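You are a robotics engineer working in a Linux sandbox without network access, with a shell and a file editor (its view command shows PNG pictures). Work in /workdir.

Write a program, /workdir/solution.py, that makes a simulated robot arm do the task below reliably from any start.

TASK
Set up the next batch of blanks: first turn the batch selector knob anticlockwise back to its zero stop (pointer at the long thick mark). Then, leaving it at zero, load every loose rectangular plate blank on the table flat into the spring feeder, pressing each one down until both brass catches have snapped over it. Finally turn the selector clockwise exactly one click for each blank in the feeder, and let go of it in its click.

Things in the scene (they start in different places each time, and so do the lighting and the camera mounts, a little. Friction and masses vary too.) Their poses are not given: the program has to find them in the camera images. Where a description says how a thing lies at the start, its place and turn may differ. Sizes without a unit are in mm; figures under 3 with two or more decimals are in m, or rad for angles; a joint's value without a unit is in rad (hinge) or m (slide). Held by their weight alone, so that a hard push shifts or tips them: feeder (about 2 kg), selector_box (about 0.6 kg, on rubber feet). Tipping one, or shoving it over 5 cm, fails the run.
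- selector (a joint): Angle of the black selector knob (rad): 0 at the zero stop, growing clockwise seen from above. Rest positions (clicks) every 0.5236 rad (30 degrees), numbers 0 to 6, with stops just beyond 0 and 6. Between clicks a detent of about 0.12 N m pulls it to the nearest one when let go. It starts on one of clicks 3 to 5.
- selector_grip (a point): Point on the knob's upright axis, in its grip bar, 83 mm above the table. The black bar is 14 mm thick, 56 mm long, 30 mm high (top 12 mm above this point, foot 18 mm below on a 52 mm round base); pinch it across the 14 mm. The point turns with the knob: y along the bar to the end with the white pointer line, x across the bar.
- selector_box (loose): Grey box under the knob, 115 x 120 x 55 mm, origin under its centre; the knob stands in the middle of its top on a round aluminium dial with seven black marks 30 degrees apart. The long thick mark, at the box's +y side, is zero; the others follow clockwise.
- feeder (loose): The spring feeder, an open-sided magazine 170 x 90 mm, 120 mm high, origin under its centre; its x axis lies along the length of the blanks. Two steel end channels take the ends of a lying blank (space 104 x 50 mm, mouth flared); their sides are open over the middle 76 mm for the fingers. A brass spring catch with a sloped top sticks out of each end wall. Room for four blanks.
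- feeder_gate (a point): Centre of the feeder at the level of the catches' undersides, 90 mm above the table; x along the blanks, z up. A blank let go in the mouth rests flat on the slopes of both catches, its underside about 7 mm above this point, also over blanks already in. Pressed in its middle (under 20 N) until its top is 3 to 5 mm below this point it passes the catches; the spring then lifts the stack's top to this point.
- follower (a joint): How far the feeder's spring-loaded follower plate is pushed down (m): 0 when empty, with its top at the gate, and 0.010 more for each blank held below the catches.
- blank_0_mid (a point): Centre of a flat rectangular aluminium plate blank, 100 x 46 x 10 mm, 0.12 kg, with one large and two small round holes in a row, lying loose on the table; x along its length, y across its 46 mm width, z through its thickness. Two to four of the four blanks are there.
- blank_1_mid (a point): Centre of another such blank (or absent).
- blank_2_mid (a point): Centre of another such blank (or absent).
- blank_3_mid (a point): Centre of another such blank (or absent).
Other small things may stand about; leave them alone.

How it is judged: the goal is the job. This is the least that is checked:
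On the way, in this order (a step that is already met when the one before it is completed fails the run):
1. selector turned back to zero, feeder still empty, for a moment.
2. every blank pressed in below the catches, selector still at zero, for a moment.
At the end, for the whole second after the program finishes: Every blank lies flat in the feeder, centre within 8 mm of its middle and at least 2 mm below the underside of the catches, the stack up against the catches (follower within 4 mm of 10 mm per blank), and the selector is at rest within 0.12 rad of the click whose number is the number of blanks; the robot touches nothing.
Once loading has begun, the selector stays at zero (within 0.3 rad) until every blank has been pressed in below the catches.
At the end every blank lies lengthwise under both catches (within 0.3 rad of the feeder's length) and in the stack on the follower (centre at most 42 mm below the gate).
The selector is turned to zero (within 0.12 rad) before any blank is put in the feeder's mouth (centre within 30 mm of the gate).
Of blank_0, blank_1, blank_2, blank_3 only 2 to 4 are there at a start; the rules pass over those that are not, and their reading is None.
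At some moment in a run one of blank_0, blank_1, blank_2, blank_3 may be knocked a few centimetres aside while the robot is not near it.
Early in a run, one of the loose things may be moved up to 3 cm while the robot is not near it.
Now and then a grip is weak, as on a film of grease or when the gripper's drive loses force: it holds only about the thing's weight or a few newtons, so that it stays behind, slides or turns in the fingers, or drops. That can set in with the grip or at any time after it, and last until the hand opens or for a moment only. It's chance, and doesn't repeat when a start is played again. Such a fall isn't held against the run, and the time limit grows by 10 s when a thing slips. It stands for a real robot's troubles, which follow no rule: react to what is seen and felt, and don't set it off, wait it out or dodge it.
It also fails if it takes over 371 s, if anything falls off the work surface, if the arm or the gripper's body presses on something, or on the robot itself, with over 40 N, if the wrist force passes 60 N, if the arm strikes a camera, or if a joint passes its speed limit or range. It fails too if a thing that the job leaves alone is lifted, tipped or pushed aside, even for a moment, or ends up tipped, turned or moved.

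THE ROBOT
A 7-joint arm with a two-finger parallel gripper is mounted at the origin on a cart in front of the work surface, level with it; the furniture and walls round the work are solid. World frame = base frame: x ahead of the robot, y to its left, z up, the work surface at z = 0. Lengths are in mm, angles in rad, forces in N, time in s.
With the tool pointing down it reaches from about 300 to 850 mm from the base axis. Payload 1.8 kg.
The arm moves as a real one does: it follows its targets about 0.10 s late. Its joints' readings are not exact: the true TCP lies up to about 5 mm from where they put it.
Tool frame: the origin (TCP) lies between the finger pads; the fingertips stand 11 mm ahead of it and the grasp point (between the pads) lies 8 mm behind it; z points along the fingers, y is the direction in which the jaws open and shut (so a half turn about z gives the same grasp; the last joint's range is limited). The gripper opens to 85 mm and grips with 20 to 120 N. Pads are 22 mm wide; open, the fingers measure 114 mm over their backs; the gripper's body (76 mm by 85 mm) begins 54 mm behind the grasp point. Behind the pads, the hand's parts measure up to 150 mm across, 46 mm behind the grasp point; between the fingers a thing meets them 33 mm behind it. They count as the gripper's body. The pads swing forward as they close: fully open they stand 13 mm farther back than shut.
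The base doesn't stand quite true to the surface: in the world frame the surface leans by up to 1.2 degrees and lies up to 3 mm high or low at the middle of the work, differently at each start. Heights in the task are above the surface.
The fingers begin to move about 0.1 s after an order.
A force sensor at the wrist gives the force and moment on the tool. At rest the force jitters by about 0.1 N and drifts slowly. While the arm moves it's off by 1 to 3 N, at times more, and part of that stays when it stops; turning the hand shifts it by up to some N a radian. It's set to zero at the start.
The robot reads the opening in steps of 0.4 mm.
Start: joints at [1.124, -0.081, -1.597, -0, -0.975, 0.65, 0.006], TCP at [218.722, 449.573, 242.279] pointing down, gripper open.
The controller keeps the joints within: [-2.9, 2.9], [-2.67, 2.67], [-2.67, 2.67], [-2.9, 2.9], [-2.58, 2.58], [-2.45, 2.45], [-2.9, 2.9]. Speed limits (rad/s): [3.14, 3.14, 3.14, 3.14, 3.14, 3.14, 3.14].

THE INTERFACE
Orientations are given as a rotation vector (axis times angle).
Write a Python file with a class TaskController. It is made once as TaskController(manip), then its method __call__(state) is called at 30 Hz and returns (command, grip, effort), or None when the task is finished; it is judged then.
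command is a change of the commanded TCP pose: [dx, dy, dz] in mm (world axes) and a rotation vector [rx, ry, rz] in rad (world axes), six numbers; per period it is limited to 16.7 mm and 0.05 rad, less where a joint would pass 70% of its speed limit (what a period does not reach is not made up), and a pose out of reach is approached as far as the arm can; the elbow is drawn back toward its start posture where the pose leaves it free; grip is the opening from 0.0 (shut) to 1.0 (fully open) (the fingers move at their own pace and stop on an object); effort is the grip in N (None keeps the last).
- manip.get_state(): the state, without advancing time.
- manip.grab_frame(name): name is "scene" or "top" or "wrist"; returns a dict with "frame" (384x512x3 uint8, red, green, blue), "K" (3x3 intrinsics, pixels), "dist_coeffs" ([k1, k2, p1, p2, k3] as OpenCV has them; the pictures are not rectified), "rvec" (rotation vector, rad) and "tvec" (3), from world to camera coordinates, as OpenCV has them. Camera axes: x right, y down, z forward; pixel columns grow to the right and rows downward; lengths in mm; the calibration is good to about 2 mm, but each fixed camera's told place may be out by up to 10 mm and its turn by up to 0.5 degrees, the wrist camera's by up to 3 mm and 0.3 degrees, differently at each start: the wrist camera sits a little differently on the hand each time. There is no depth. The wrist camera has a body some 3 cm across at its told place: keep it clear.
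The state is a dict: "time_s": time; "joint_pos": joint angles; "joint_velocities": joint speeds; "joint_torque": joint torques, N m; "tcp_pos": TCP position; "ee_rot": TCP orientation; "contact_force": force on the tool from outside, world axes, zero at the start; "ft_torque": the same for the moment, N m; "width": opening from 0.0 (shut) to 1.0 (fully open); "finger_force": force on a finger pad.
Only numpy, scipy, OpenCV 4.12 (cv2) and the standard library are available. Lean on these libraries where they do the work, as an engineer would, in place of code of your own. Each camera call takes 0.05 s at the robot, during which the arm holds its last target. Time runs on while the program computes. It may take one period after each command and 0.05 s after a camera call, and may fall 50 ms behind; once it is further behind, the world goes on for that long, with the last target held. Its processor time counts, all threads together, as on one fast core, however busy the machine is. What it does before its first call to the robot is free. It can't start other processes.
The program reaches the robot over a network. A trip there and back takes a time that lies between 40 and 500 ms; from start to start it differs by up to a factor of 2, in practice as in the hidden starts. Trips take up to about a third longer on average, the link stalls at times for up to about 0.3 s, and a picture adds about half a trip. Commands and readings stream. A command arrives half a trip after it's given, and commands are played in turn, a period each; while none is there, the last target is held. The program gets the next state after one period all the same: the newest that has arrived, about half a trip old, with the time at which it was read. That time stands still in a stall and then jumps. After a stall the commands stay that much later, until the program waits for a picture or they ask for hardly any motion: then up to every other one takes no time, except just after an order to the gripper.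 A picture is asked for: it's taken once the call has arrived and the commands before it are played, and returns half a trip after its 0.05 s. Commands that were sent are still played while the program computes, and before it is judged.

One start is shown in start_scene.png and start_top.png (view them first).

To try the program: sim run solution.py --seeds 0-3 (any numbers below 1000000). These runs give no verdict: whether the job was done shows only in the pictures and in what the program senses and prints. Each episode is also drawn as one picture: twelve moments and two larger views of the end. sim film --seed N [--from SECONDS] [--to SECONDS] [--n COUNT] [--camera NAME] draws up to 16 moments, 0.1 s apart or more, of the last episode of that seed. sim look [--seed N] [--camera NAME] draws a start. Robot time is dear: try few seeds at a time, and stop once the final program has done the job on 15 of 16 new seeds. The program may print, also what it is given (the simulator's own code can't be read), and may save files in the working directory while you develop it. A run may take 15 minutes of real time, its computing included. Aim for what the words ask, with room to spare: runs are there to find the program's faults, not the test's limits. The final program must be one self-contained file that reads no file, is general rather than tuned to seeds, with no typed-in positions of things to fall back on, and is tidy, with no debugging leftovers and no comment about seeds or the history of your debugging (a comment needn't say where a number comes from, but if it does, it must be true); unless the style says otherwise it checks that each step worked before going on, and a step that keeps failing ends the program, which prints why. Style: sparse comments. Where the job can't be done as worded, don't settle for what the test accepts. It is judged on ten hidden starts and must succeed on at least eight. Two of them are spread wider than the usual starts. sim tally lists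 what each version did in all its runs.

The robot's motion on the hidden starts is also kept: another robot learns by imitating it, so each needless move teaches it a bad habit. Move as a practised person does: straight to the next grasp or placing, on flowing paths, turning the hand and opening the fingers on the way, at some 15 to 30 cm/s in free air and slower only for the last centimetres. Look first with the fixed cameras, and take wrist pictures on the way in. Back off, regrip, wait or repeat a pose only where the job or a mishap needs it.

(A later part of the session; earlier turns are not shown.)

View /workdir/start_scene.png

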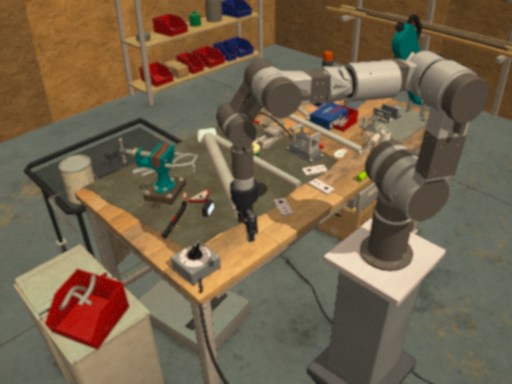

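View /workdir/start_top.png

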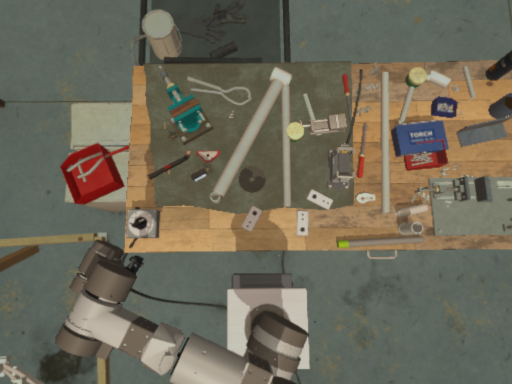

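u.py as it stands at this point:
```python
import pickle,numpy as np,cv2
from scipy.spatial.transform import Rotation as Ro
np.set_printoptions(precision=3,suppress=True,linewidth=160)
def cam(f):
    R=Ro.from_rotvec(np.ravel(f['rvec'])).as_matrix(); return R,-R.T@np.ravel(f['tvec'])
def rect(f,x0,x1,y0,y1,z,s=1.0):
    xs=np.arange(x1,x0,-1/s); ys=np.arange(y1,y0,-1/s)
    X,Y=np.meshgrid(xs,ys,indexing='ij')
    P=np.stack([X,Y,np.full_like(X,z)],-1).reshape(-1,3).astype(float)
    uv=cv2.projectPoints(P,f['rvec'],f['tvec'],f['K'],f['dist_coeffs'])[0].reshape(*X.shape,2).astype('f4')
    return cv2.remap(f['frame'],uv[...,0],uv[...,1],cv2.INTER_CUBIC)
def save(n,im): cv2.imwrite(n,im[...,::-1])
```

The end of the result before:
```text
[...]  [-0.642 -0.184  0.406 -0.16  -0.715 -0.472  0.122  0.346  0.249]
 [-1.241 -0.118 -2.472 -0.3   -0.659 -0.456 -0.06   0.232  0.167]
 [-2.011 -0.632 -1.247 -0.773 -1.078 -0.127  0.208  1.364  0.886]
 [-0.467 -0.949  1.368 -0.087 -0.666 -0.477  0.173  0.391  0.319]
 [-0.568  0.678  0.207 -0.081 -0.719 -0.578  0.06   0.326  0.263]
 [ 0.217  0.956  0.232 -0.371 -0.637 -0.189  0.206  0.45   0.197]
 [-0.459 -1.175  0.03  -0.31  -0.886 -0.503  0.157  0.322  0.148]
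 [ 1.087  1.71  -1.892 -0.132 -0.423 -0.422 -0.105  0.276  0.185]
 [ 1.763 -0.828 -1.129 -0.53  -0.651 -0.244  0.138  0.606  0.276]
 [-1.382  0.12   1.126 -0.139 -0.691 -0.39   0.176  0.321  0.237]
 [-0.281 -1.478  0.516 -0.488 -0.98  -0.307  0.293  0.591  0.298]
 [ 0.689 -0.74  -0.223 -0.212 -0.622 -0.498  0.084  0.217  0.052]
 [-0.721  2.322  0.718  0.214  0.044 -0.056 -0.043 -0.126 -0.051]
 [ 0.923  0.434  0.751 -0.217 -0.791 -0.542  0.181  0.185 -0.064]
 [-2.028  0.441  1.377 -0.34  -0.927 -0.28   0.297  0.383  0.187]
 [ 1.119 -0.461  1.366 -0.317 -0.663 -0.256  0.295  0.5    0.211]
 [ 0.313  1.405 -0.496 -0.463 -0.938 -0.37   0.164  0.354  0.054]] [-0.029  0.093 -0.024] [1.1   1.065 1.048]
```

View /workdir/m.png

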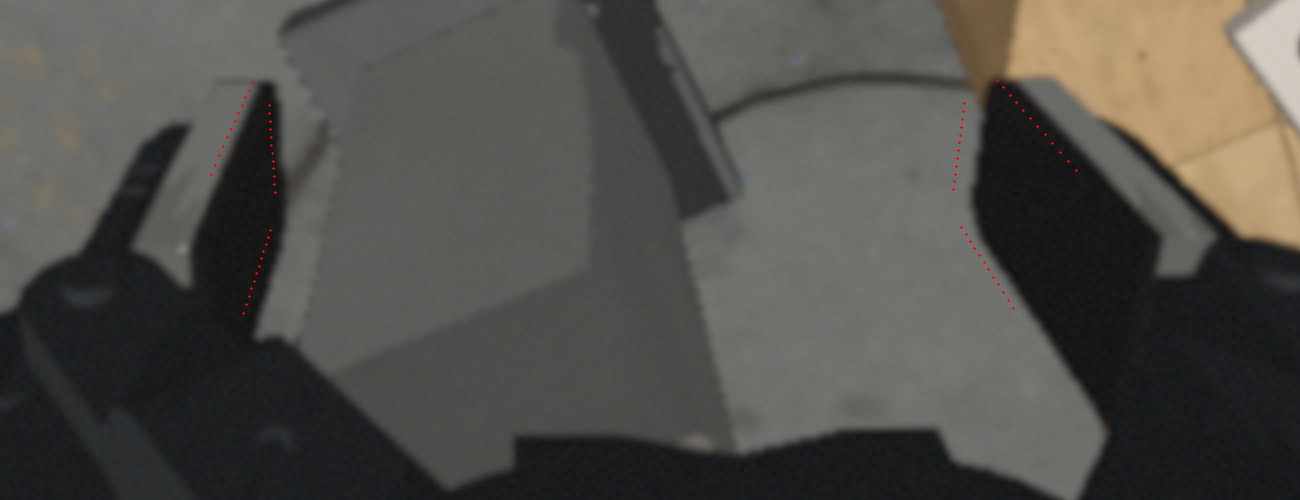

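```bash
cd /workdir; cat > vis.py <<'E'
"""Zero the batch selector, load the loose blanks into the feeder, set the selector to their number.

Lengths are in mm. A pose is an array (x, y, z, yaw); the hand always points down.
"""
from collections import deque, namedtuple
from itertools import combinations, permutations

import cv2
import numpy as np
from scipy.ndimage import gaussian_filter1d, map_coordinates
from scipy.optimize import least_squares
from scipy.spatial.transform import Rotation

cv2.setNumThreads(1)

# Robot
START_POSE = np.array([218.722, 449.573, 242.279, 1.118])
CAMERA_IN_TOOL = np.array([71.02, -14.19, -131.25])
CAMERA_TO_TOOL = Rotation.from_rotvec([-0.22094, -0.22218, 1.56008]).as_matrix()
REACH = (280.0, 860.0)

# Things; heights are above the table, points in a plane are complex numbers
CLICK = np.pi / 6
DIAL_Z, GRIP_Z, BAR_TOP_Z = 56.0, 83.0, 95.0
MARKS = np.array([41.5] + [45.0] * 6) * np.exp(-1j * CLICK * np.arange(7))
THICKNESS = 10.0
HOLES = np.array([-25.0, 12.0, 33.0], complex)
HOLE_RADII = (8.5, 3.5, 3.5)
GATE_Z, FEEDER_TOP_Z = 90.0, 120.0
CATCH_TIP, CATCH_HALF_WIDTH = 46.0, 12.0

Dial = namedtuple("Dial", "pose pointer click")


def wrap(angle, period=2 * np.pi):
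    return (angle + period / 2) % period - period / 2


def flat(pose):
    return complex(pose[0], pose[1])


def shifted(pose, x=0.0, y=0.0, z=0.0):
    """The pose moved along its own horizontal axes, and up."""
    step = complex(x, y) * np.exp(1j * pose[3])
    return pose + [step.real, step.imag, z, 0.0]


def local(point, pose):
    return (flat(point) - flat(pose)) * np.exp(-1j * pose[3])


def log_grey(image):
    return np.log(cv2.cvtColor(image, cv2.COLOR_RGB2GRAY).astype(np.float32) + 8)


def yellowness(image):
    green, blue = image[..., 1].astype(np.float32), image[..., 2].astype(np.float32)
    return (green - blue) / (green + blue + 16)


def rising_edge(profile, positions, smoothing):
    slope = gaussian_filter1d(profile, smoothing / abs(positions[1] - positions[0]), order=1)
    return positions[slope.argmax()]


class View:
    """A picture and its calibration."""

    def __init__(self, shot, mount_error=None):
        self.image = shot["frame"]
        self.K = np.asarray(shot["K"], float)
        self.dist = np.asarray(shot["dist_coeffs"], float)
        self.R = Rotation.from_rotvec(np.ravel(shot["rvec"])).as_matrix()
        self.eye = -self.R.T @ np.ravel(shot["tvec"])
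        if mount_error is not None:
            tool = self.R.T @ CAMERA_TO_TOOL.T
            self.hand = np.r_[self.eye - tool @ CAMERA_IN_TOOL, np.arctan2(tool[1, 0], tool[0, 0])]
            self.eye = self.eye + tool @ mount_error

    def onto(self, point, height):
        """Where the line of sight through a point reaches another height."""
        return self.eye + (point[:3] - self.eye) * (height - self.eye[2]) / (point[2] - self.eye[2])


class Plan:
    """A picture resampled on the level plane through a pose: columns along its x, rows along its y."""

    def __init__(self, view, pose, half_x, half_y, step):
        self.view, self.pose, self.step = view, np.asarray(pose, float), step
        self.xs = np.arange(-half_x, half_x + step / 2, step)
        self.ys = np.arange(-half_y, half_y + step / 2, step)
        c, s = step * np.cos(pose[3]), step * np.sin(pose[3])
        corner = shifted(self.pose, -half_x, -half_y)[:3] - view.eye
        to_camera = view.R @ np.column_stack([[c, s, 0], [-s, c, 0], corner])
        maps = cv2.initUndistortRectifyMap(view.K, view.dist, np.linalg.inv(to_camera), np.eye(3),
                                           (len(self.xs), len(self.ys)), cv2.CV_32FC1)
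        self.image = cv2.remap(view.image, *maps, cv2.INTER_CUBIC)

    def point(self, column, row):
        return self.xs[0] + column * self.step + 1j * (self.ys[0] + row * self.step)

    def locate(self, centre, similarity):
        """Pose of a level pattern seen at centre, turned and scaled by similarity; the scale gives its height."""
        seen = shifted(self.pose, centre.real, centre.imag)
        position = self.view.eye + (seen[:3] - self.view.eye) / abs(similarity)
        return np.r_[position, self.pose[3] + np.angle(similarity)]

    def dark_spots(self, min_area, max_area, min_inertia):
        """Centres and diameters of dark spots, in light or shadow."""
        params = cv2.SimpleBlobDetector_Params()
        params.minThreshold, params.maxThreshold, params.thresholdStep = 40, 250, 7
        params.minArea, params.maxArea = min_area / self.step ** 2, max_area / self.step ** 2
        params.minInertiaRatio, params.minConvexity = min_inertia, 0.88
        params.minDistBetweenBlobs, params.minRepeatability = 3 / self.step, 3
        grey = np.clip((log_grey(self.image) - 2.5) * 83, 0, 255).astype(np.uint8)
        spots = cv2.SimpleBlobDetector_create(params).detect(grey)
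        return (np.array([self.point(*spot.pt) for spot in spots]),
                np.array([spot.size * self.step for spot in spots]))


def fit_similarity(model, seen):
    similarity, centre = np.linalg.lstsq(np.column_stack([model, np.ones(len(model))]), seen, rcond=None)[0]
    return centre, similarity, np.abs(similarity * model + centre - seen).max()


# Wrist camera: precise poses

def measure_mount_error(view):
    """Offset of the wrist camera from its told place, from the edges of the fully open finger pads."""
    def project(points, error):
        in_camera = (points - CAMERA_IN_TOOL - error) @ CAMERA_TO_TOOL
        return cv2.projectPoints(in_camera, np.zeros(3), np.zeros(3), view.K, view.dist)[0][:, 0]

    grey = cv2.cvtColor(view.image, cv2.COLOR_RGB2GRAY).astype(float)
    offsets = np.arange(-9, 9, 0.1)
    edges = []
    for side in (-1, 1):
        middle = project(np.array([[0, side * 43.0, -20]]), 0)[0]
        for start, end in PAD_EDGES:
            points = np.linspace(start, end, 12) * [1, side, 1]
            pixels = project(points, 0)
            along = pixels[-1] - pixels[0]
            normal = np.array([along[1], -along[0]]) / np.hypot(*along)
            normal *= np.sign(normal @ (pixels.mean(0) - middle))
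            samples = pixels[:, None] + offsets[:, None] * normal
            profile = map_coordinates(grey, [samples[..., 1], samples[..., 0]], order=1).mean(0)
            edges.append((points, normal, normal @ pixels.mean(0) + rising_edge(profile, offsets, 0.7)))

    def residuals(error):
        return np.r_[[normal @ project(points, error).mean(0) - seen for points, normal, seen in edges], 0.2 * error]

    fit = least_squares(residuals, np.zeros(3), loss="soft_l1", f_scale=0.5)
    return fit.x if np.abs(fit.fun).max() < 2 and np.linalg.norm(fit.x) < 5 else np.zeros(3)


def measure_blanks(view, near, half_size):
    """Poses of the top faces of the blanks about a pose, nearest first, from their rows of holes."""
    plan = Plan(view, near, half_size, half_size, 0.7)
    spots, sizes = plan.dark_spots(12, 700, 0.4)
    blanks = []
    for large, last in permutations(range(len(spots)), 2):
        span = (spots[last] - spots[large]) / (HOLES[2] - HOLES[0])
        if not (0.7 < abs(span) < 1.6 and 13 < sizes[large] / abs(span) < 22 and 4 < sizes[last] / abs(span) < 10):
            continue
        middle = np.abs(spots - spots[large] - span * (HOLES[1] - HOLES[0])).argmin()
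        centre, similarity, error = fit_similarity(HOLES, spots[[large, middle, last]])
        if error < 1.5 and 4 < sizes[middle] / abs(span) < 10:
            blanks.append(plan.locate(centre, similarity))
    return sorted(blanks, key=lambda blank: np.linalg.norm(blank[:3] - near[:3]))


def pointer_direction(view, dial):
    """Direction of the white line on the knob's bar, and its contrast."""
    top = np.r_[dial[:2], dial[2] + BAR_TOP_Z - DIAL_Z, 0.0]
    grey = log_grey(Plan(view, top, 35, 35, 1.0).image)
    angles = np.radians(np.arange(-180, 180))
    line, left, right = (
        map_coordinates(grey, [35 + points.imag, 35 + points.real], order=1)
        for points in (np.outer(np.exp(1j * angles), np.arange(10, 25) + 1j * y) for y in (0, 4.5, -4.5)))
    contrast = gaussian_filter1d((line - np.maximum(left, right)).mean(1), 2, mode="wrap")
    return angles[contrast.argmax()], contrast.max()


def measure_dial(view, near):
    """The dial (yaw toward the zero mark) and the knob's setting, or None."""
    plan = Plan(view, near, 105, 105, 0.5)
    spots, sizes = plan.dark_spots(5, 110, 0.01)
    best, best_score = None, 3.5
    for a, b in permutations(range(len(spots)), 2):
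        for k in range(len(MARKS) - 2):
            guess = (spots[b] - spots[a]) / (MARKS[k + 2] - MARKS[k])
            if not 0.88 < abs(guess) < 1.14:
                break
            gaps = np.abs(spots[a] + guess * (MARKS - MARKS[k])[:, None] - spots)
            found = np.flatnonzero(gaps.min(1) < 2.0)
            match = gaps.argmin(1)[found]
            if len(found) < 4 or (found[0] > 0 and len(found) < 6):
                continue
            zero_is_largest = sizes[match[0]] > 1.2 * np.median(sizes[match[1:]])
            centre, similarity, error = fit_similarity(MARKS[found], spots[match])
            score = len(found) - error / 4
            if zero_is_largest == (found[0] == 0) and error < 1.2 and score > best_score:
                best, best_score = plan.locate(centre, similarity), score
    if best is None:
        return None
    pointer, contrast = pointer_direction(view, best)
    setting = (np.pi / 2 + wrap(best[3] - pointer - np.pi / 2)) / CLICK
    click = int(round(setting))
    if contrast < 0.2 or not 0 <= click <= 6:
        return None
    return Dial(best, best[3] - CLICK * (click if abs(setting - click) < 0.25 else setting), click)


def catch_tip(view, gate, side):
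    """Middle of a catch's inner edge, in the gate's frame."""
    plan = Plan(view, shifted(gate, side * CATCH_TIP) + [0, 0, 0, np.pi * (side < 0)], 8, 20, 0.1)
    brass = plan.image[..., 1].astype(float) - plan.image[..., 2]
    inner = np.abs(plan.xs) < 6
    x = rising_edge(brass[np.abs(plan.ys) < 8].mean(0)[inner], plan.xs[inner], 0.6)
    across = brass[:, np.abs(plan.xs - x - 1.7) < 0.9].mean(1)
    outer = plan.ys > CATCH_HALF_WIDTH - 4
    y = (rising_edge(-across[outer], plan.ys[outer], 0.6) - rising_edge(-across[::-1][outer], plan.ys[outer], 0.6)) / 2
    return side * complex(CATCH_TIP + x, y)


def measure_gate(view, near):
    """Pose of the feeder's gate from its two brass catches, or None."""
    plan = Plan(view, near, 130, 110, 0.7)
    brass = cv2.morphologyEx(cv2.GaussianBlur(yellowness(plan.image), (0, 0), 1), cv2.MORPH_TOPHAT,
                             cv2.getStructuringElement(cv2.MORPH_ELLIPSE, (25, 25)))
    pairs = []
    for level in (0.08, 0.13, 0.2):
        catches = []
        for contour in cv2.findContours((brass > level).astype(np.uint8), cv2.RETR_LIST, cv2.CHAIN_APPROX_NONE)[0]:
            centre, size, angle = cv2.minAreaRect(contour)
            if 19 < max(size) * plan.step < 33 and 1.5 < min(size) * plan.step < 15:
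                catches.append((plan.point(*centre), np.radians(angle + 90 * (size[0] > size[1])), min(size) * plan.step))
        for (a, a_facing, a_depth), (b, b_facing, b_depth) in combinations(catches, 2):
            axis = (b - a) / abs(b - a)
            tips = np.array([a + axis * a_depth / 2, b - axis * b_depth / 2])
            skew = np.abs(wrap(np.array([a_facing, b_facing]) - np.angle(axis), np.pi)).max()
            misfit = abs(abs(tips[1] - tips[0]) - 2 * CATCH_TIP)
            if skew < 0.35 and misfit < 9:
                pairs.append((misfit + 20 * skew, tips.mean(), wrap(np.angle(axis), np.pi)))
    if not pairs:
        return None
    _, centre, turn = min(pairs, key=lambda pair: pair[0])
    gate = plan.locate(centre, np.exp(1j * turn))
    for _ in range(2):
        back, front = catch_tip(view, gate, -1), catch_tip(view, gate, 1)
        gate = Plan(view, gate, 1, 1, 1).locate((front + back) / 2, (front - back) / (2 * CATCH_TIP))
    return gate if abs(gate[2] - near[2]) < 20 else None


PAD_EDGES = [((-8, 42.5, -2), (4, 42.5, -2)), ((11, 44, -10), (11, 44, -30)), ((-11, 42.5, -6), (-11, 42.5, -22))]
E
cat > t2.py <<'E'
from u import *
import vis,time
from vis import *
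O=[pickle.load(open(f'd/s{i}.pkl','rb')) for i in range(20)]
log,P=pickle.load(open('d/p1.pkl','rb'))
def mk(x): return [((-8,x[0],-2),(4,x[0],-2)),((x[1],x[2],-10),(x[1],x[2],-30)),((-x[3],x[0],-6),(-x[3],x[0],-22))]
for x in [(42.5,11,44,11),(43,11,44.5,11),(43.2,11,44.5,11),(43.2,11,45,11),(43.2,11,45,10.5)]:
    vis.PAD_EDGES=mk(x)
    E=np.array([measure_mount_error(View(o['wrist'])) for o in O]);print(x,E.mean(0),E.std(0),E[0],(E==0).all(1).sum())
e=np.array([1.0,-1.05,0])
for i,f in enumerate(P):
    v=View(f,e);t=time.time()
    print(i,'hand',v.hand)
    for b in measure_blanks(v,np.r_[v.hand[:2],10,0],220): print('   blank',b)
    t1=time.time()
    if i<4: print('   dial',measure_dial(v,np.array([392,440,56,0.])))
    if 5<=i<=11: print('   gate',measure_gate(v,np.array([542,-288,90,0.])))
    print('   t',round(t1-t,3),round(time.time()-t1,3))
E
python3 t2.py
```

```text
(42.5, 11, 44, 11) [-0.232 -0.598  1.627] [1.18  0.994 1.233] [ 0.84  -1.662  1.926] 2
(43, 11, 44.5, 11) [ 0.426 -0.761  0.325] [1.196 1.017 1.117] [ 1.554 -1.859  0.441] 2
(43.2, 11, 44.5, 11) [ 0.535 -0.805 -0.189] [1.207 1.024 1.117] [ 1.673 -1.925 -0.133] 2
(43.2, 11, 45, 11) [ 0.942 -0.751 -0.176] [1.235 1.164 1.134] [ 2.086 -1.941 -0.145] 1
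(43.2, 11, 45, 10.5) [ 1.068 -0.762 -0.188] [1.238 1.166 1.132] [ 2.208 -1.963 -0.168] 1
0 hand [215.551 444.339 233.015   1.118]
   dial Dial(pose=array([388.862, 433.189,  54.933,   1.604]), pointer=np.float64(-0.49016113666979955), click=4)
   t 0.267 0.025
1 hand [381.867 444.979 177.463   0.001]
   dial Dial(pose=array([383.354, 433.942,  56.694,   1.61 ]), pointer=np.float64(-0.48475485395761786), click=4)
   t 0.25 0.022
2 hand [395.854 445.32  140.207   1.2  ]
   dial Dial(pose=array([384.868, 432.206,  57.484,   1.608]), pointer=np.float64(-0.48670348896493487), click=4)
   t 0.043 0.019
3 hand [413.252 230.547 139.02   -0.   ]
   dial None
   t 0.042 0.016
4 hand [426.034 229.867  79.528  -1.3  ]
   t 0.072 0.0
5 hand [ 533.042 -282.654  239.1     -0.3  ]
   gate [ 535.781 -284.844   93.627   -0.292]
   t 0.05 0.074
6 hand [ 533.952 -283.433  169.898   -0.3  ]
   gate [ 535.556 -285.073   91.835   -0.291]
   t 0.162 0.071
7 hand [ 503.27  -269.918  158.266   -0.3  ]
   gate [ 535.171 -284.806   91.517   -0.291]
   t 0.089 0.04
8 hand [ 523.541 -175.427  169.587   -1.201]
   blank [ 386.686 -203.119   29.744    1.633]
   gate [ 535.641 -283.341   91.603   -0.271]
   t 0.033 0.041
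9 hand [ 544.512 -281.564  159.134   -1.899]
   gate [ 534.983 -284.902   91.957   -0.287]
   t 0.203 0.042
10 hand [ 545.429 -283.347  159.19     1.27 ]
   gate [ 535.12  -284.487   91.739   -0.287]
   t 0.124 0.032
11 hand [ 483.407 -354.756  159.228    0.599]
   gate [ 534.343 -284.607   92.6     -0.292]
   t 0.029 0.033
12 hand [403.296   4.933 159.303  -0.   ]
   t 0.036 0.0
13 hand [403.076   5.151 159.066   0.   ]
   t 0.03 0.0
14 hand [402.815   5.141 158.795   0.   ]
   t 0.041 0.0
15 hand [402.951   5.147 159.058   0.   ]
   t 0.038 0.0
16 hand [403.169   5.197  11.294   0.   ]
   t 0.027 0.0
17 hand [403.207   5.17    8.911   0.001]
   t 0.028 0.0
18 hand [403.25    5.068   4.3     0.002]
   t 0.025 0.0
```

```bash
cd /workdir; cat > t3.py <<'E'
from u import *
from vis import *
log,P=pickle.load(open('d/p1.pkl','rb'))
e=np.array([1.3,-1.85,0.3]);A=[]
for i,c in [(4,(420,218,10,-1.28)),(17,(455,85,10,-.5)),(12,(455,85,10,-.5)),(9,(520,-415,10,.15)),(11,(520,-415,10,.15)),(11,(378,-200,10,1.6))]:
    v=View(P[i],e);pl=Plan(v,np.array(c,float),70,45,.25);A.append(pl.image)
    pl=Plan(v,np.array(c,float),70,45,.7)
    s,z=pl.dark_spots(12,700,.4);print(i,s,z,np.abs(s[:,None]-s)[0],np.abs(s[:,None]-s)[1])
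save('m.png',np.vstack([np.hstack(A[:3]),np.hstack(A[3:])]))
E
python3 t3.py
```

View /workdir/m.png

```text
4 [ 12.769-3.745j  33.115-3.947j -30.022-3.295j] [ 7.544  7.636 19.544] [ 0.    20.347 42.794] [20.347  0.    63.141]
17 [-33.815+0.304j   9.023-0.125j  29.283-0.341j] [19.95   8.293  8.04 ] [ 0.    42.841 63.102] [42.841  0.    20.261]
12 [-33.186+0.388j   9.209+0.041j  29.25 -0.078j] [18.786  6.906  7.025] [ 0.    42.396 62.437] [42.396  0.    20.041]
9 [ 33.636-2.15j   13.926-3.064j -27.293-4.979j] [ 7.139  6.964 18.993] [ 0.    19.731 60.995] [19.731  0.    41.264]
11 [-28.896-2.537j  32.074+0.479j  12.358-0.541j] [18.382  5.906  6.244] [ 0.    61.045 41.303] [61.045  0.    19.742]
11 [ 35.056+7.34j  -27.138+5.326j  14.926+6.765j] [ 6.471 18.27   6.4  ] [ 0.    62.227 20.138] [62.227  0.    42.089]
```

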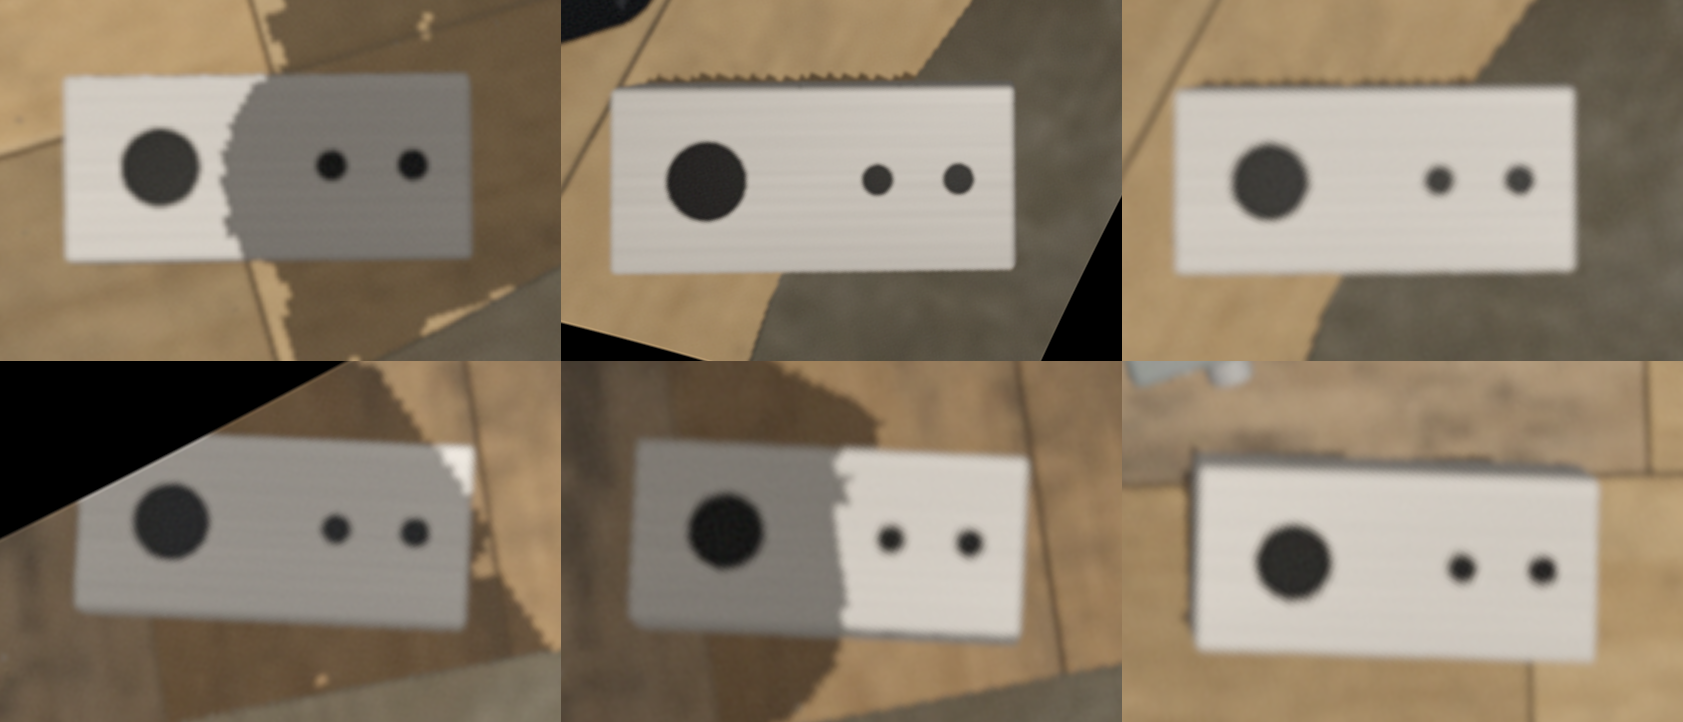

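```bash
cd /workdir; python3 - <<'E'
s=open('vis.py').read()
s=s.replace("[-25.0, 12.0, 33.0]","[-26.0, 16.0, 36.0]").replace("(8.5, 3.5, 3.5)","(10.0, 4.0, 4.0)")
s=s.replace("13 < sizes[large] / abs(span) < 22 and 4 < sizes[last] / abs(span) < 10","15 < sizes[large] / abs(span) < 23 and 4 < sizes[last] / abs(span) < 10")
s=s.replace("plan.dark_spots(12, 700, 0.4)","plan.dark_spots(12, 800, 0.4)")
s=s[:s.index("PAD_EDGES = [((-8")]
s=s.replace("REACH =","PAD_EDGES = [((-8, 42.9, -2), (4, 42.9, -2)), ((11, 44.1, -10), (11, 44.1, -30)), ((-11, 42.9, -6), (-11, 42.9, -22))]\nREACH =")
s+='''
# Top camera: rough poses

SEARCH_STEP = 3.5


def templates(paint, half_size, angles):
    """Blurred pictures of paint(x, y), one for each angle."""
    n = 2 * round(half_size / SEARCH_STEP) + 1
    fine = (np.arange(3 * n) - (3 * n - 1) / 2) * SEARCH_STEP / 3
    grid = fine[None, :] + 1j * fine[:, None]
    turned = (grid * np.exp(-1j * angle) for angle in angles)
    return [cv2.GaussianBlur(paint(g.real, g.imag).astype(np.float32), (0, 0), 2.5)[1::3, 1::3] for g in turned]


def paint_holes(x, y):
    return -1.0 * np.any([np.hypot(x - hole.real, y) < r for hole, r in zip(HOLES, HOLE_RADII)], axis=0)


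def paint_blank(x, y):
    return ((abs(x) < 50) & (abs(y) < 23)) + 1.5 * paint_holes(x, y)


def paint_dial(x, y):
    return np.select([np.hypot(x, y) < 27, np.hypot(x, y) < 51], [-1.0, 1.0], 0.5)


def paint_rim(x, y):
    channels = (abs(x) > 38) & (abs(x) < 62) & (abs(y) < 34) & ((abs(x) > 54) | (abs(y) > 26))
    return channels + 0.6 * ((abs(x) > 62) & (abs(x) < 78) & (abs(y) < 16))


def paint_catches(x, y):
    return (abs(abs(x) - 49) < 4) & (abs(y) < CATCH_HALF_WIDTH)


BLANK_ANGLES = np.radians(np.arange(0, 360, 10))
FEEDER_ANGLES = np.radians(np.arange(-90, 90, 7.5))
BLANK_TEMPLATES = templates(paint_blank, 56, BLANK_ANGLES)
DIAL_TEMPLATE = templates(paint_dial, 56, [0.0])[0]
RIM_TEMPLATES = templates(paint_rim, 84, FEEDER_ANGLES)
CATCH_TEMPLATES = templates(paint_catches, 63, FEEDER_ANGLES)


def work_area(view, height):
    return Plan(view, np.array([sum(REACH) / 2, 0, height, 0]), 360, 780, SEARCH_STEP)


def correlate(image, template):
    margin = len(template) // 2
    return np.pad(cv2.matchTemplate(image, template, cv2.TM_CCOEFF_NORMED), margin)


def peaks(plan, scores, angles, count):
    """The best separate matches within reach, as (score, pose)."""
    best = scores.max(0)
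    xs, ys = np.meshgrid(plan.pose[0] + plan.xs, plan.pose[1] + plan.ys)
    best[(np.hypot(xs, ys) < REACH[0]) | (np.hypot(xs, ys) > REACH[1])] = -1
    found = []
    for _ in range(count):
        row, column = np.unravel_index(best.argmax(), best.shape)
        angle = angles[scores[:, row, column].argmax()]
        found.append((best[row, column], np.array([xs[row, column], ys[row, column], plan.pose[2], angle])))
        best[np.hypot(xs - xs[row, column], ys - ys[row, column]) < 42] = -1
    return found


def find_dial(view):
    """Rough pose of the dial, with its yaw along the knob's pointer."""
    plan = work_area(view, DIAL_Z + 10)
    score, dial = peaks(plan, correlate(log_grey(plan.image), DIAL_TEMPLATE)[None], [0.0], 1)[0]
    dial[2] = DIAL_Z
    dial[3], c = pointer_direction(view, dial)
    return score, dial, c


def find_feeder(view):
    """Rough pose of the gate, from the bright rims of the end channels and the brass catches."""
    rim_plan, catch_plan = work_area(view, FEEDER_TOP_Z - 3), work_area(view, GATE_Z + 5)
    grey = log_grey(rim_plan.image)
    brass = cv2.morphologyEx(yellowness(catch_plan.image), cv2.MORPH_TOPHAT, np.ones((6, 6), np.uint8))
    scores = [correlate(grey, rim) + correlate(brass, catches) for rim, catches in zip(RIM_TEMPLATES, CATCH_TEMPLATES)]
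    return peaks(catch_plan, np.array(scores), FEEDER_ANGLES, 2)


def hole_contrast(view, blank):
    """How much darker than the plate the large hole and the fainter small hole are."""
    plan = Plan(view, blank, 46, 20, 2.0)
    grey = log_grey(plan.image)
    depth = cv2.morphologyEx(grey, cv2.MORPH_BLACKHAT, np.ones((15, 15), np.uint8))
    grid = plan.xs[None, :] + 1j * plan.ys[:, None]
    return [depth[np.abs(grid - hole) < 6].max() for hole in HOLES]


def find_blanks(view):
    plan = work_area(view, THICKNESS)
    blue = np.log(plan.image[..., 2].astype(np.float32) + 30)
    scores = np.array([correlate(blue, template) for template in BLANK_TEMPLATES])
    return peaks(plan, scores, BLANK_ANGLES, 7)
'''
open('vis.py','w').write(s)
E
cat > t4.py <<'E'
from u import *
from vis import *
import time
np.set_printoptions(precision=2)
for i in range(20):
    o=pickle.load(open(f'd/s{i}.pkl','rb'));v=View(o['top']);t=time.time()
    e=measure_mount_error(View(o['wrist']))
    d=find_dial(v);t1=time.time();f=find_feeder(v);t2=time.time();b=find_blanks(v);t3=time.time()
    D=measure_dial(View(o['wrist'],e),d[1])
    print(i,e,'dial %.2f'%d[0],d[1],'%.2f'%d[2],D and (D.pose,round(D.pointer,2),D.click),'t',np.diff([t,t1,t2,t3]))
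    print('   feeder',[(round(float(s),2),p) for s,p in f])
    print('   blanks',[(round(float(s),2),np.array(hole_contrast(v,p)).round(2).astype(float).round(2).tolist()) for s,p in b])
E
python3 t4.py; sed -i 's/^for x in \[(42.5.*/for x in [(42.9,11,44.1,11)]:/; s/^e=np.array.*/e=E[0]/' t2.py; python3 t2.py
```

```text
0 [ 1.17 -1.8   0.75] dial 0.91 [392.   441.5   56.    -0.44] 0.24 (array([388.15, 433.67,  54.36,   1.6 ]), np.float64(-0.49), 4) t [0.12 1.23 0.6 ]
   feeder [(1.1, array([ 542.5 , -279.5 ,   95.  ,   -0.39])), (0.76, array([ 696.5, -118.5,   95. ,    0. ]))]
   blanks [(0.95, [1.26, 0.35, 0.34]), (0.93, [1.56, 0.39, 0.4]), (0.92, [1.05, 0.32, 0.27]), (0.91, [1.12, 0.28, 0.35]), (0.78, [0.48, 0.01, 0.02]), (0.72, [0.01, 0.01, 0.01]), (0.7, [0.02, 0.01, 0.01])]
1 [0.69 1.16 0.43] dial 0.89 [399.   417.    56.    -0.56] 0.30 (array([411.45, 400.56,  48.68,   1.4 ]), np.float64(-0.69), 4) t [0.05 0.52 0.11]
   feeder [(1.3, array([ 626.5 , -244.5 ,   95.  ,    0.26])), (0.72, array([ 682.5, -104.5,   95. ,    0. ]))]
   blanks [(0.96, [1.21, 0.34, 0.39]), (0.91, [1.27, 0.35, 0.39]), (0.9, [1.34, 0.45, 0.46]), (0.88, [1.14, 0.27, 0.32]), (0.76, [0.46, 0.01, 0.01]), (0.72, [0.01, 0.01, 0.01]), (0.7, [0.02, 0.01, 0.01])]
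2 [ 1.84 -1.13 -0.01] dial 0.87 [416.5  424.    56.    -0.35] 0.18 (array([415.77, 413.77,  49.29,   1.57]), np.float64(-0.53), 4) t [0.05 0.12 0.1 ]
   feeder [(1.19, array([ 640.5 , -202.5 ,   95.  ,   -0.26])), (0.75, array([ 735.  , -223.5 ,   95.  ,   -0.13]))]
   blanks [(0.93, [1.12, 0.34, 0.3]), (0.91, [1.48, 0.43, 0.43]), (0.9, [1.42, 0.37, 0.37]), (0.9, [1.34, 0.4, 0.33]), (0.76, [0.48, 0.01, 0.01]), (0.71, [0.01, 0.01, 0.01]), (0.7, [0.01, 0.0, 0.01])]
3 [-0.6  -0.92  1.3 ] dial 0.84 [483.   354.    56.    -1.22] 0.28 None t [0.06 0.12 0.11]
   feeder [(1.22, array([ 598.5, -272.5,   95. ,    0. ])), (0.79, array([ 693. , -125.5,   95. ,    0. ]))]
   blanks [(0.94, [0.85, 0.41, 0.31]), (0.89, [0.81, 0.25, 0.29]), (0.77, [0.44, 0.01, 0.01]), (0.7, [0.01, 0.01, 0.0]), (0.69, [0.02, 0.01, 0.01]), (0.69, [0.02, 0.01, 0.02]), (0.68, [0.01, 0.01, 0.01])]
4 [-1.14 -0.86 -1.88] dial 0.86 [479.5  431.    56.    -1.31] 0.36 None t [0.07 0.12 0.11]
   feeder [(1.25, array([ 665.  , -206.  ,   95.  ,   -0.26])), (0.8, array([ 682.5 , -108.  ,   95.  ,   -0.13]))]
   blanks [(0.97, [1.24, 0.35, 0.39]), (0.95, [1.11, 0.29, 0.36]), (0.86, [0.99, 0.34, 0.32]), (0.76, [0.01, 0.01, 0.01]), (0.71, [0.02, 0.01, 0.01]), (0.71, [0.02, 0.01, 0.01]), (0.71, [0.01, 0.01, 0.02])]
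5 [-2.48 -1.51 -0.64] dial 0.86 [465.5  406.5   56.    -0.19] 0.11 None t [0.05 0.14 0.09]
   feeder [(1.09, array([ 637.  , -283.  ,   95.  ,   -0.13])), (0.9, array([ 686.  , -111.5 ,   95.  ,   -0.13]))]
   blanks [(0.95, [0.88, 0.32, 0.23]), (0.92, [0.83, 0.26, 0.26]), (0.91, [0.98, 0.25, 0.28]), (0.9, [0.84, 0.3, 0.28]), (0.74, [0.01, 0.01, 0.01]), (0.7, [0.02, 0.01, 0.01]), (0.7, [0.02, 0.01, 0.01])]
6 [-0.37 -1.73  2.29] dial 0.86 [497.   382.    56.    -1.24] 0.28 None t [0.08 0.42 0.11]
   feeder [(1.34, array([ 644.  , -244.5 ,   95.  ,   -0.13])), (0.86, array([ 742.  , -244.5 ,   95.  ,    0.13]))]
   blanks [(0.96, [0.83, 0.3, 0.26]), (0.91, [0.91, 0.28, 0.28]), (0.76, [0.01, 0.01, 0.01]), (0.72, [0.01, 0.01, 0.01]), (0.72, [0.02, 0.01, 0.01]), (0.71, [0.02, 0.02, 0.01]), (0.71, [0.01, 0.01, 0.01])]
7 [-0.48 -0.    1.  ] dial 0.84 [469.   385.5   56.    -0.54] 0.18 None t [0.07 0.11 0.09]
   feeder [(1.24, array([ 665.  , -248.  ,   95.  ,   -0.13])), (0.87, array([ 696.5 , -111.5 ,   95.  ,   -0.13]))]
   blanks [(0.93, [1.1, 0.41, 0.36]), (0.93, [1.16, 0.4, 0.38]), (0.9, [0.96, 0.4, 0.32]), (0.9, [0.98, 0.32, 0.39]), (0.74, [0.01, 0.01, 0.01]), (0.71, [0.02, 0.01, 0.01]), (0.7, [0.02, 0.01, 0.01])]
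8 [0.34 0.28 0.98] dial 0.87 [392.   301.5   56.     0.03] 0.13 (array([396.66, 295.  ,  48.25,   1.69]), np.float64(0.12), 3) t [0.05 0.11 0.09]
   feeder [(1.31, array([ 546.  , -262.  ,   95.  ,    0.13])), (0.86, array([ 689.5 , -115.  ,   95.  ,   -0.13]))]
   blanks [(0.96, [0.97, 0.35, 0.29]), (0.92, [0.77, 0.28, 0.31]), (0.88, [0.93, 0.28, 0.31]), (0.74, [0.4, 0.01, 0.01]), (0.72, [0.01, 0.01, 0.01]), (0.7, [0.02, 0.01, 0.01]), (0.7, [0.01, 0.01, 0.01])]
9 [-0.43 -1.96  0.79] dial 0.87 [427.   434.5   56.     0.17] 0.10 (array([420.19, 425.99,  46.21,   1.76]), np.float64(0.19), 3) t [0.06 1.46 0.57]
   feeder [(1.35, array([ 665.  , -234.  ,   95.  ,    0.13])), (0.83, array([ 703.5 , -108.  ,   95.  ,   -0.13]))]
   blanks [(0.93, [1.1, 0.27, 0.37]), (0.93, [1.2, 0.39, 0.37]), (0.9, [0.85, 0.27, 0.27]), (0.87, [0.84, 0.3, 0.29]), (0.74, [0.01, 0.01, 0.01]), (0.7, [0.01, 0.01, 0.01]), (0.7, [0.02, 0.01, 0.01])]
10 [ 1.28  1.07 -1.16] dial 0.90 [409.5  406.5   56.     0.31] 0.11 (array([413.99, 395.59,  50.11,   2.39]), np.float64(0.29), 4) t [0.06 0.1  0.08]
   feeder [(1.2, array([ 626.5 , -230.5 ,   95.  ,   -0.13])), (0.8, array([ 689.5 , -108.  ,   95.  ,   -0.13]))]
   blanks [(0.96, [1.01, 0.31, 0.28]), (0.95, [1.03, 0.3, 0.32]), (0.91, [0.92, 0.35, 0.28]), (0.75, [0.37, 0.01, 0.02]), (0.71, [0.01, 0.01, 0.01]), (0.69, [0.02, 0.01, 0.01]), (0.69, [0.01, 0.01, 0.02])]
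11 [ 1.98 -1.59 -0.48] dial 0.87 [395.5  396.    56.    -0.82] 0.26 (array([413.86, 395.83,  45.12,   1.65]), np.float64(-0.97), 5) t [0.05 0.1  0.09]
   feeder [(1.17, array([ 637.  , -230.5 ,   95.  ,   -0.26])), (0.74, array([ 731.5 , -258.5 ,   95.  ,   -0.26]))]
   blanks [(0.9, [1.48, 0.39, 0.39]), (0.9, [1.61, 0.45, 0.41]), (0.9, [1.48, 0.38, 0.35]), (0.9, [1.46, 0.39, 0.41]), (0.77, [0.44, 0.0, 0.01]), (0.72, [0.01, 0.01, 0.01]), (0.69, [0.01, 0.01, 0.01])]
12 [-1.35 -0.58  2.01] dial 0.88 [514.5  410.    56.    -1.06] 0.35 None t [0.05 0.1  0.08]
   feeder [(1.37, array([ 626.5 , -216.5 ,   95.  ,   -0.26])), (0.85, array([ 693.  , -104.5 ,   95.  ,   -0.13]))]
   blanks [(0.96, [0.93, 0.27, 0.31]), (0.94, [0.88, 0.28, 0.3]), (0.91, [0.96, 0.39, 0.31]), (0.89, [0.81, 0.28, 0.22]), (0.74, [0.01, 0.0, 0.01]), (0.7, [0.02, 0.01, 0.01]), (0.7, [0.41, 0.0, 0.02])]
13 [-0.3  -2.27  1.4 ] dial 0.82 [462.   431.    56.    -1.68] 0.32 None t [0.07 0.11 0.09]
   feeder [(1.31, array([ 679.  , -223.5 ,   95.  ,   -0.13])), (0.79, array([ 773.5 , -248.  ,   95.  ,   -0.39]))]
   blanks [(0.91, [0.94, 0.34, 0.32]), (0.9, [0.88, 0.29, 0.32]), (0.77, [0.42, 0.01, 0.02]), (0.7, [0.05, 0.2, 0.26]), (0.7, [0.01, 0.01, 0.01]), (0.69, [0.02, 0.01, 0.02]), (0.69, [0.01, 0.01, 0.01])]
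14 [ 0.84 -1.5   0.51] dial 0.87 [409.5  329.5   56.    -0.42] 0.24 (array([416.8 , 312.68,  47.08,   1.75]), np.float64(-0.35), 4) t [0.06 0.11 0.09]
   feeder [(1.24, array([ 672.  , -251.5 ,   95.  ,    0.26])), (0.85, array([ 689.5, -104.5,   95. ,    0. ]))]
   blanks [(0.91, [1.27, 0.3, 0.27]), (0.86, [1.21, 0.3, 0.3]), (0.76, [0.42, 0.01, 0.02]), (0.71, [0.01, 0.01, 0.0]), (0.7, [0.02, 0.01, 0.01]), (0.7, [0.02, 0.01, 0.01]), (0.69, [0.0, 0.02, 0.01])]
15 [0. 0. 0.] dial 0.91 [423.5 410.   56.   -0.4] 0.14 (array([428.83, 400.37,  50.87,   1.58]), np.float64(-0.52), 4) t [0.06 0.12 0.1 ]
   feeder [(1.37, array([ 668.5 , -251.5 ,   95.  ,   -0.26])), (0.83, array([ 689.5 , -108.  ,   95.  ,   -0.13]))]
   blanks [(0.93, [0.61, 0.24, 0.23]), (0.91, [0.69, 0.27, 0.24]), (0.87, [0.7, 0.24, 0.25]), (0.76, [0.01, 0.01, 0.01]), (0.72, [0.02, 0.01, 0.01]), (0.71, [0.02, 0.01, 0.02]), (0.71, [0.02, 0.01, 0.01])]
16 [0. 0. 0.] dial 0.89 [399.   357.5   56.     0.42] 0.15 (array([408.4 , 359.67,  52.18,   1.87]), np.float64(0.29), 3) t [0.05 0.11 0.09]
   feeder [(1.41, array([ 598.5 , -216.5 ,   95.  ,   -0.13])), (0.84, array([ 689.5 , -118.5 ,   95.  ,   -0.13]))]
   blanks [(0.96, [1.14, 0.3, 0.33]), (0.93, [1.07, 0.29, 0.31]), (0.91, [1.17, 0.33, 0.39]), (0.88, [1.05, 0.31, 0.27]), (0.75, [0.01, 0.01, 0.01]), (0.71, [0.01, 0.01, 0.01]), (0.71, [0.02, 0.01, 0.01])]
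17 [-2.03 -0.25  2.29] dial 0.88 [458.5  371.5   56.    -1.24] 0.32 None t [0.05 0.1  0.09]
   feeder [(0.96, array([ 595.  , -293.5 ,   95.  ,   -0.13])), (0.66, array([ 304.5 , -349.5 ,   95.  ,    1.44]))]
   blanks [(0.95, [1.05, 0.34, 0.33]), (0.93, [0.95, 0.36, 0.34]), (0.92, [0.99, 0.31, 0.32]), (0.76, [0.43, 0.01, 0.01]), (0.7, [0.09, 0.22, 0.24]), (0.7, [0.01, 0.01, 0.01]), (0.7, [0.02, 0.01, 0.01])]
18 [ 1.32 -1.19  2.36] dial 0.82 [441.   410.    56.    -0.09] 0.06 None t [0.05 0.09 0.07]
   feeder [(1.22, array([ 672.  , -244.5 ,   95.  ,   -0.26])), (0.8, array([ 689.5 , -104.5 ,   95.  ,   -0.13]))]
   blanks [(0.96, [1.28, 0.34, 0.28]), (0.93, [1.37, 0.44, 0.34]), (0.9, [1.2, 0.27, 0.27]), (0.88, [1.07, 0.26, 0.34]), (0.78, [0.44, 0.01, 0.01]), (0.72, [0.01, 0.01, 0.01]), (0.7, [0.01, 0.01, 0.01])]
19 [0.43 0.78 0.26] dial 0.89 [458.5  427.5   56.    -0.66] 0.15 None t [0.05 0.09 0.09]
   feeder [(1.13, array([ 532.  , -192.  ,   95.  ,   -0.26])), (0.78, array([ 696.5, -108. ,   95. ,    0. ]))]
   blanks [(0.94, [0.95, 0.33, 0.27]), (0.93, [1.26, 0.3, 0.42]), (0.91, [1.0, 0.32, 0.3]), (0.76, [0.37, 0.01, 0.01]), (0.72, [0.2, 0.16, 0.15]), (0.71, [0.01, 0.01, 0.01]), (0.7, [0.01, 0.01, 0.02])]
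(42.9, 11, 44.1, 11) [ 0.036 -0.701  0.61 ] [1.181 1.009 1.129] [ 1.168 -1.803  0.75 ] 2
0 hand [215.551 444.339 233.015   1.118]
   dial Dial(pose=array([388.207, 433.659,  54.245,   1.604]), pointer=np.float64(-0.49035830618486953), click=4)
   t 0.062 0.016
1 hand [381.867 444.979 177.463   0.001]
   dial Dial(pose=array([383.564, 434.698,  56.061,   1.61 ]), pointer=np.float64(-0.4843954721882866), click=4)
   t 0.161 0.02
2 hand [395.854 445.32  140.207   1.2  ]
   dial Dial(pose=array([384.237, 432.651,  56.757,   1.608]), pointer=np.float64(-0.48686658715618236), click=4)
   t 0.029 0.017
3 hand [413.252 230.547 139.02   -0.   ]
   blank [415.837 220.236  12.224  -1.294]
   blank [450.466  86.618   9.625  -0.501]
   dial None
   t 0.026 0.012
4 hand [426.034 229.867  79.528  -1.3  ]
   blank [416.291 219.522  13.19   -1.29 ]
   t 0.034 0.0
5 hand [ 533.042 -282.654  239.1     -0.3  ]
   blank [ 517.003 -419.333    2.567    0.2  ]
   blank [ 373.72  -201.614   10.515    1.633]
   gate [ 536.215 -284.166   93.021   -0.292]
   t 0.028 0.025
6 hand [ 533.952 -283.433  169.898   -0.3  ]
   blank [ 516.83  -419.84     2.59     0.196]
   gate [ 535.996 -284.426   91.147   -0.292]
   t 0.027 0.028
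7 hand [ 503.27  -269.918  158.266   -0.3  ]
   blank [ 517.558 -418.716    4.54     0.197]
   gate [ 535.563 -284.133   90.867   -0.291]
   t 0.027 0.025
8 hand [ 523.541 -175.427  169.587   -1.201]
   blank [ 374.014 -202.064    8.052    1.634]
   gate [ 536.388 -283.242   90.917   -0.271]
   t 0.026 0.025
9 hand [ 544.512 -281.564  159.134   -1.899]
   blank [ 518.517 -419.988    4.881    0.196]
   blank [ 376.021 -205.155   12.125    1.624]
   gate [ 535.664 -285.263   91.087   -0.286]
   t 0.025 0.026
10 hand [ 545.429 -283.347  159.19     1.27 ]
   blank [ 516.703 -420.06     5.375    0.201]
   blank [ 371.693 -202.386    9.053    1.63 ]
   gate [ 534.488 -284.027   91.303   -0.286]
   t 0.027 0.029
11 hand [ 483.407 -354.756  159.228    0.599]
   blank [ 516.575 -418.696    5.068    0.2  ]
   blank [ 372.368 -201.737   10.612    1.632]
   gate [ 534.117 -283.907   91.949   -0.292]
   t 0.028 0.023
12 hand [403.296   4.933 159.303  -0.   ]
   blank [449.018  87.959  11.638  -0.507]
   t 0.025 0.0
13 hand [403.076   5.151 159.066   0.   ]
   blank [448.992  87.899  11.874  -0.507]
   t 0.028 0.0
14 hand [402.815   5.141 158.795   0.   ]
   blank [448.985  87.95   11.693  -0.508]
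   t 0.025 0.0
15 hand [402.951   5.147 159.058   0.   ]
   blank [449.027  87.976  11.571  -0.509]
   t 0.026 0.0
16 hand [403.169   5.197  11.294   0.   ]
   blank [448.879  87.359  11.772  -0.51 ]
   t 0.029 0.0
17 hand [403.207   5.17    8.911   0.001]
   blank [448.883  87.371  11.738  -0.51 ]
   t 0.021 0.0
18 hand [403.25    5.068   4.3     0.002]
   blank [448.869  87.336  11.786  -0.51 ]
   t 0.021 0.0
```

```bash
cd /workdir; python3 - <<'E'
s=open('vis.py').read()
a=s.index("    offsets = np.arange(-9, 9, 0.1)"); b=s.index("def measure_blanks")
s=s[:a]+'''    offsets = np.arange(-14, 14, 0.1)
    errors = np.mgrid[-3.6:3.7:0.2, -3.6:3.7:0.2, -3.6:3.7:0.2].reshape(3, -1).T
    support = -0.02 * (errors ** 2).sum(1)
    for side in (-1, 1):
        pad_middle = project(np.array([[0, side * 43.0, -20]]))[0]
        for start, end in PAD_EDGES:
            points = np.linspace(start, end, 12) * [1, side, 1]
            pixels = project(points)
            along = pixels[-1] - pixels[0]
            normal = np.array([along[1], -along[0]]) / np.hypot(*along)
            normal *= np.sign(normal @ (pixels.mean(0) - pad_middle))
            samples = pixels[:, None] + offsets[:, None] * normal
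            profile = map_coordinates(grey, [samples[..., 1], samples[..., 0]], order=1).mean(0)
            slope = gaussian_filter1d(profile, 8, order=1)
            pixels_per_mm = [normal @ (project(points - axis) - pixels).mean(0) for axis in np.eye(3)]
            support += np.interp(errors @ pixels_per_mm, offsets, slope / np.abs(slope).max())
    return errors[support.argmax()]


'''+s[b:]
s=s.replace("def project(points, error):\n        in_camera = (points - CAMERA_IN_TOOL - error)","def project(points):\n        in_camera = (points - CAMERA_IN_TOOL)")
s=s.replace("from scipy.optimize import least_squares\n","")
a=s.index("def find_dial")
s=s[:a]+'''def find_dial(view):
    """Rough pose of the dial, with its yaw along the knob's pointer."""
    plan = work_area(view, DIAL_Z + 10)
    _, dial = peaks(plan, correlate(log_grey(plan.image), DIAL_TEMPLATE)[None], [0.0], 1)[0]
    dial[2] = DIAL_Z
    dial[3], _ = pointer_direction(view, dial)
    return dial


def find_gate(view):
    """Rough pose of the feeder's gate, from the bright rims of the end channels and the brass catches."""
    rim_plan, catch_plan = work_area(view, FEEDER_TOP_Z - 3), work_area(view, GATE_Z + 5)
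    grey = log_grey(rim_plan.image)
    brass = cv2.morphologyEx(yellowness(catch_plan.image), cv2.MORPH_TOPHAT, np.ones((6, 6), np.uint8))
    scores = [correlate(grey, rim) + 0.5 * correlate(brass, catches)
              + np.minimum(cv2.filter2D(brass, -1, catches / catches.sum()), 0.06) / 0.12
              for rim, catches in zip(RIM_TEMPLATES, CATCH_TEMPLATES)]
    DBG.append(peaks(catch_plan, np.array(scores), FEEDER_ANGLES, 2))
    _, gate = peaks(catch_plan, np.array(scores), FEEDER_ANGLES, 1)[0]
    gate[2] = GATE_Z
    gate[3] += np.pi * round((bearing(gate) - gate[3]) / np.pi)
    return gate


def has_holes(view, blank):
    plan = Plan(view, blank, 46, 20, 2.0)
    darkness = cv2.morphologyEx(log_grey(plan.image), cv2.MORPH_BLACKHAT, np.ones((15, 15), np.uint8))
    grid = plan.xs[None, :] + 1j * plan.ys[:, None]
    large, *small = (darkness[np.abs(grid - hole) < 6].max() for hole in HOLES)
    return large > 0.35 and 0.12 < min(small) < 0.6 * large


def find_blanks(view):
    """Rough poses of the blanks lying on the table."""
    plan = work_area(view, THICKNESS)
    blue = np.log(plan.image[..., 2].astype(np.float32) + 30)
    scores = np.array([correlate(blue, template) for template in BLANK_TEMPLATES])
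    return [blank for score, blank in peaks(plan, scores, BLANK_ANGLES, 20) if score > 0.65 and has_holes(view, blank)]
DBG=[]
'''
s=s.replace("def shifted(",'''def bearing(pose):
    return np.arctan2(pose[1], pose[0])


def shifted(''')
open('vis.py','w').write(s)
E
cat > t4.py <<'E'
from u import *
from vis import *
import time
np.set_printoptions(precision=2)
E=[]
for i in range(20):
    o=pickle.load(open(f'd/s{i}.pkl','rb'));v=View(o['top']);t=time.time()
    e=measure_mount_error(View(o['wrist']));E.append(e)
    d=find_dial(v);f=find_gate(v);b=find_blanks(v)
    print(i,e,len(b),[(round(float(s),2),p) for s,p in DBG[-1]],round(time.time()-t,2))
print(np.mean(E,0))
E
python3 t4.py
```

```text
0 [ 1.2 -1.8  0.8] 4 [(1.27, array([ 542.5 , -279.5 ,   95.  ,   -0.39])), (0.99, array([ 556.5 , -332.  ,   95.  ,    0.79]))] 5.23
1 [0.8 1.2 0.4] 4 [(1.42, array([ 626.5 , -244.5 ,   95.  ,    0.26])), (0.92, array([ 717.5 , -213.  ,   95.  ,    0.39]))] 0.72
2 [ 1.8 -1.2  0. ] 4 [(1.4, array([ 637.  , -202.5 ,   95.  ,   -0.26])), (0.94, array([ 735.  , -220.  ,   95.  ,   -0.13]))] 0.72
3 [-0.6 -1.   1.2] 2 [(1.38, array([ 598.5, -272.5,   95. ,    0. ])), (0.91, array([ 602.  , -416.  ,   95.  ,   -1.57]))] 0.76
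4 [-1.2 -0.8 -1.8] 3 [(1.42, array([ 665.  , -206.  ,   95.  ,   -0.26])), (1.02, array([ 682.5 , -108.  ,   95.  ,   -0.13]))] 0.72
5 [-2.6 -1.4 -0.6] 4 [(1.27, array([ 637.  , -283.  ,   95.  ,   -0.13])), (1.14, array([ 686.  , -111.5 ,   95.  ,   -0.13]))] 0.87
6 [-0.4 -1.8  2.2] 2 [(1.52, array([ 644.  , -244.5 ,   95.  ,   -0.13])), (1.04, array([ 742.  , -244.5 ,   95.  ,    0.13]))] 0.71
7 [-0.4  0.   1. ] 4 [(1.41, array([ 665.  , -248.  ,   95.  ,   -0.13])), (1.04, array([ 696.5 , -111.5 ,   95.  ,   -0.13]))] 0.98
8 [0.4 0.2 0.8] 3 [(1.43, array([ 546.  , -262.  ,   95.  ,    0.13])), (1.1, array([ 689.5 , -115.  ,   95.  ,   -0.13]))] 1.05
9 [-0.4 -2.   0.8] 4 [(1.5, array([ 665.  , -234.  ,   95.  ,    0.13])), (1.03, array([ 703.5 , -108.  ,   95.  ,   -0.13]))] 0.63
10 [ 1.2  1.  -1.2] 3 [(1.37, array([ 626.5 , -230.5 ,   95.  ,   -0.13])), (0.96, array([ 721.  , -227.  ,   95.  ,    0.26]))] 0.64
11 [ 2.  -1.6 -0.4] 4 [(1.39, array([ 637.  , -230.5 ,   95.  ,   -0.26])), (0.93, array([ 731.5 , -258.5 ,   95.  ,   -0.26]))] 0.84
12 [-1.4 -0.6  2. ] 4 [(1.52, array([ 626.5 , -216.5 ,   95.  ,   -0.26])), (1.02, array([ 721.  , -223.5 ,   95.  ,    0.13]))] 0.85
13 [-0.2 -2.2  1.4] 2 [(1.5, array([ 679.  , -223.5 ,   95.  ,   -0.13])), (0.98, array([ 773.5 , -248.  ,   95.  ,   -0.39]))] 0.88
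14 [ 0.8 -1.4  0.6] 2 [(1.4, array([ 672.  , -251.5 ,   95.  ,    0.26])), (1.01, array([ 689.5, -104.5,   95. ,    0. ]))] 0.73
15 [-1.   1.8  1.6] 3 [(1.53, array([ 668.5 , -251.5 ,   95.  ,   -0.26])), (1.01, array([ 763.  , -276.  ,   95.  ,   -0.26]))] 0.89
16 [ 1.  -0.2  1.6] 5 [(1.55, array([ 598.5 , -216.5 ,   95.  ,   -0.13])), (1.01, array([ 689.5 , -118.5 ,   95.  ,   -0.13]))] 0.68
17 [-2.  -0.2  2.2] 3 [(1.17, array([ 595.  , -293.5 ,   95.  ,   -0.13])), (0.92, array([ 304.5 , -349.5 ,   95.  ,    1.31]))] 0.83
18 [ 1.4 -1.2  2.2] 4 [(1.41, array([ 672.  , -244.5 ,   95.  ,   -0.26])), (0.94, array([ 766.5 , -269.  ,   95.  ,   -0.26]))] 0.64
19 [0.4 0.8 0.2] 3 [(1.29, array([ 532.  , -192.  ,   95.  ,   -0.26])), (0.91, array([ 612.5 , -241.  ,   95.  ,   -0.79]))] 0.78
[ 0.04 -0.62  0.75]
```

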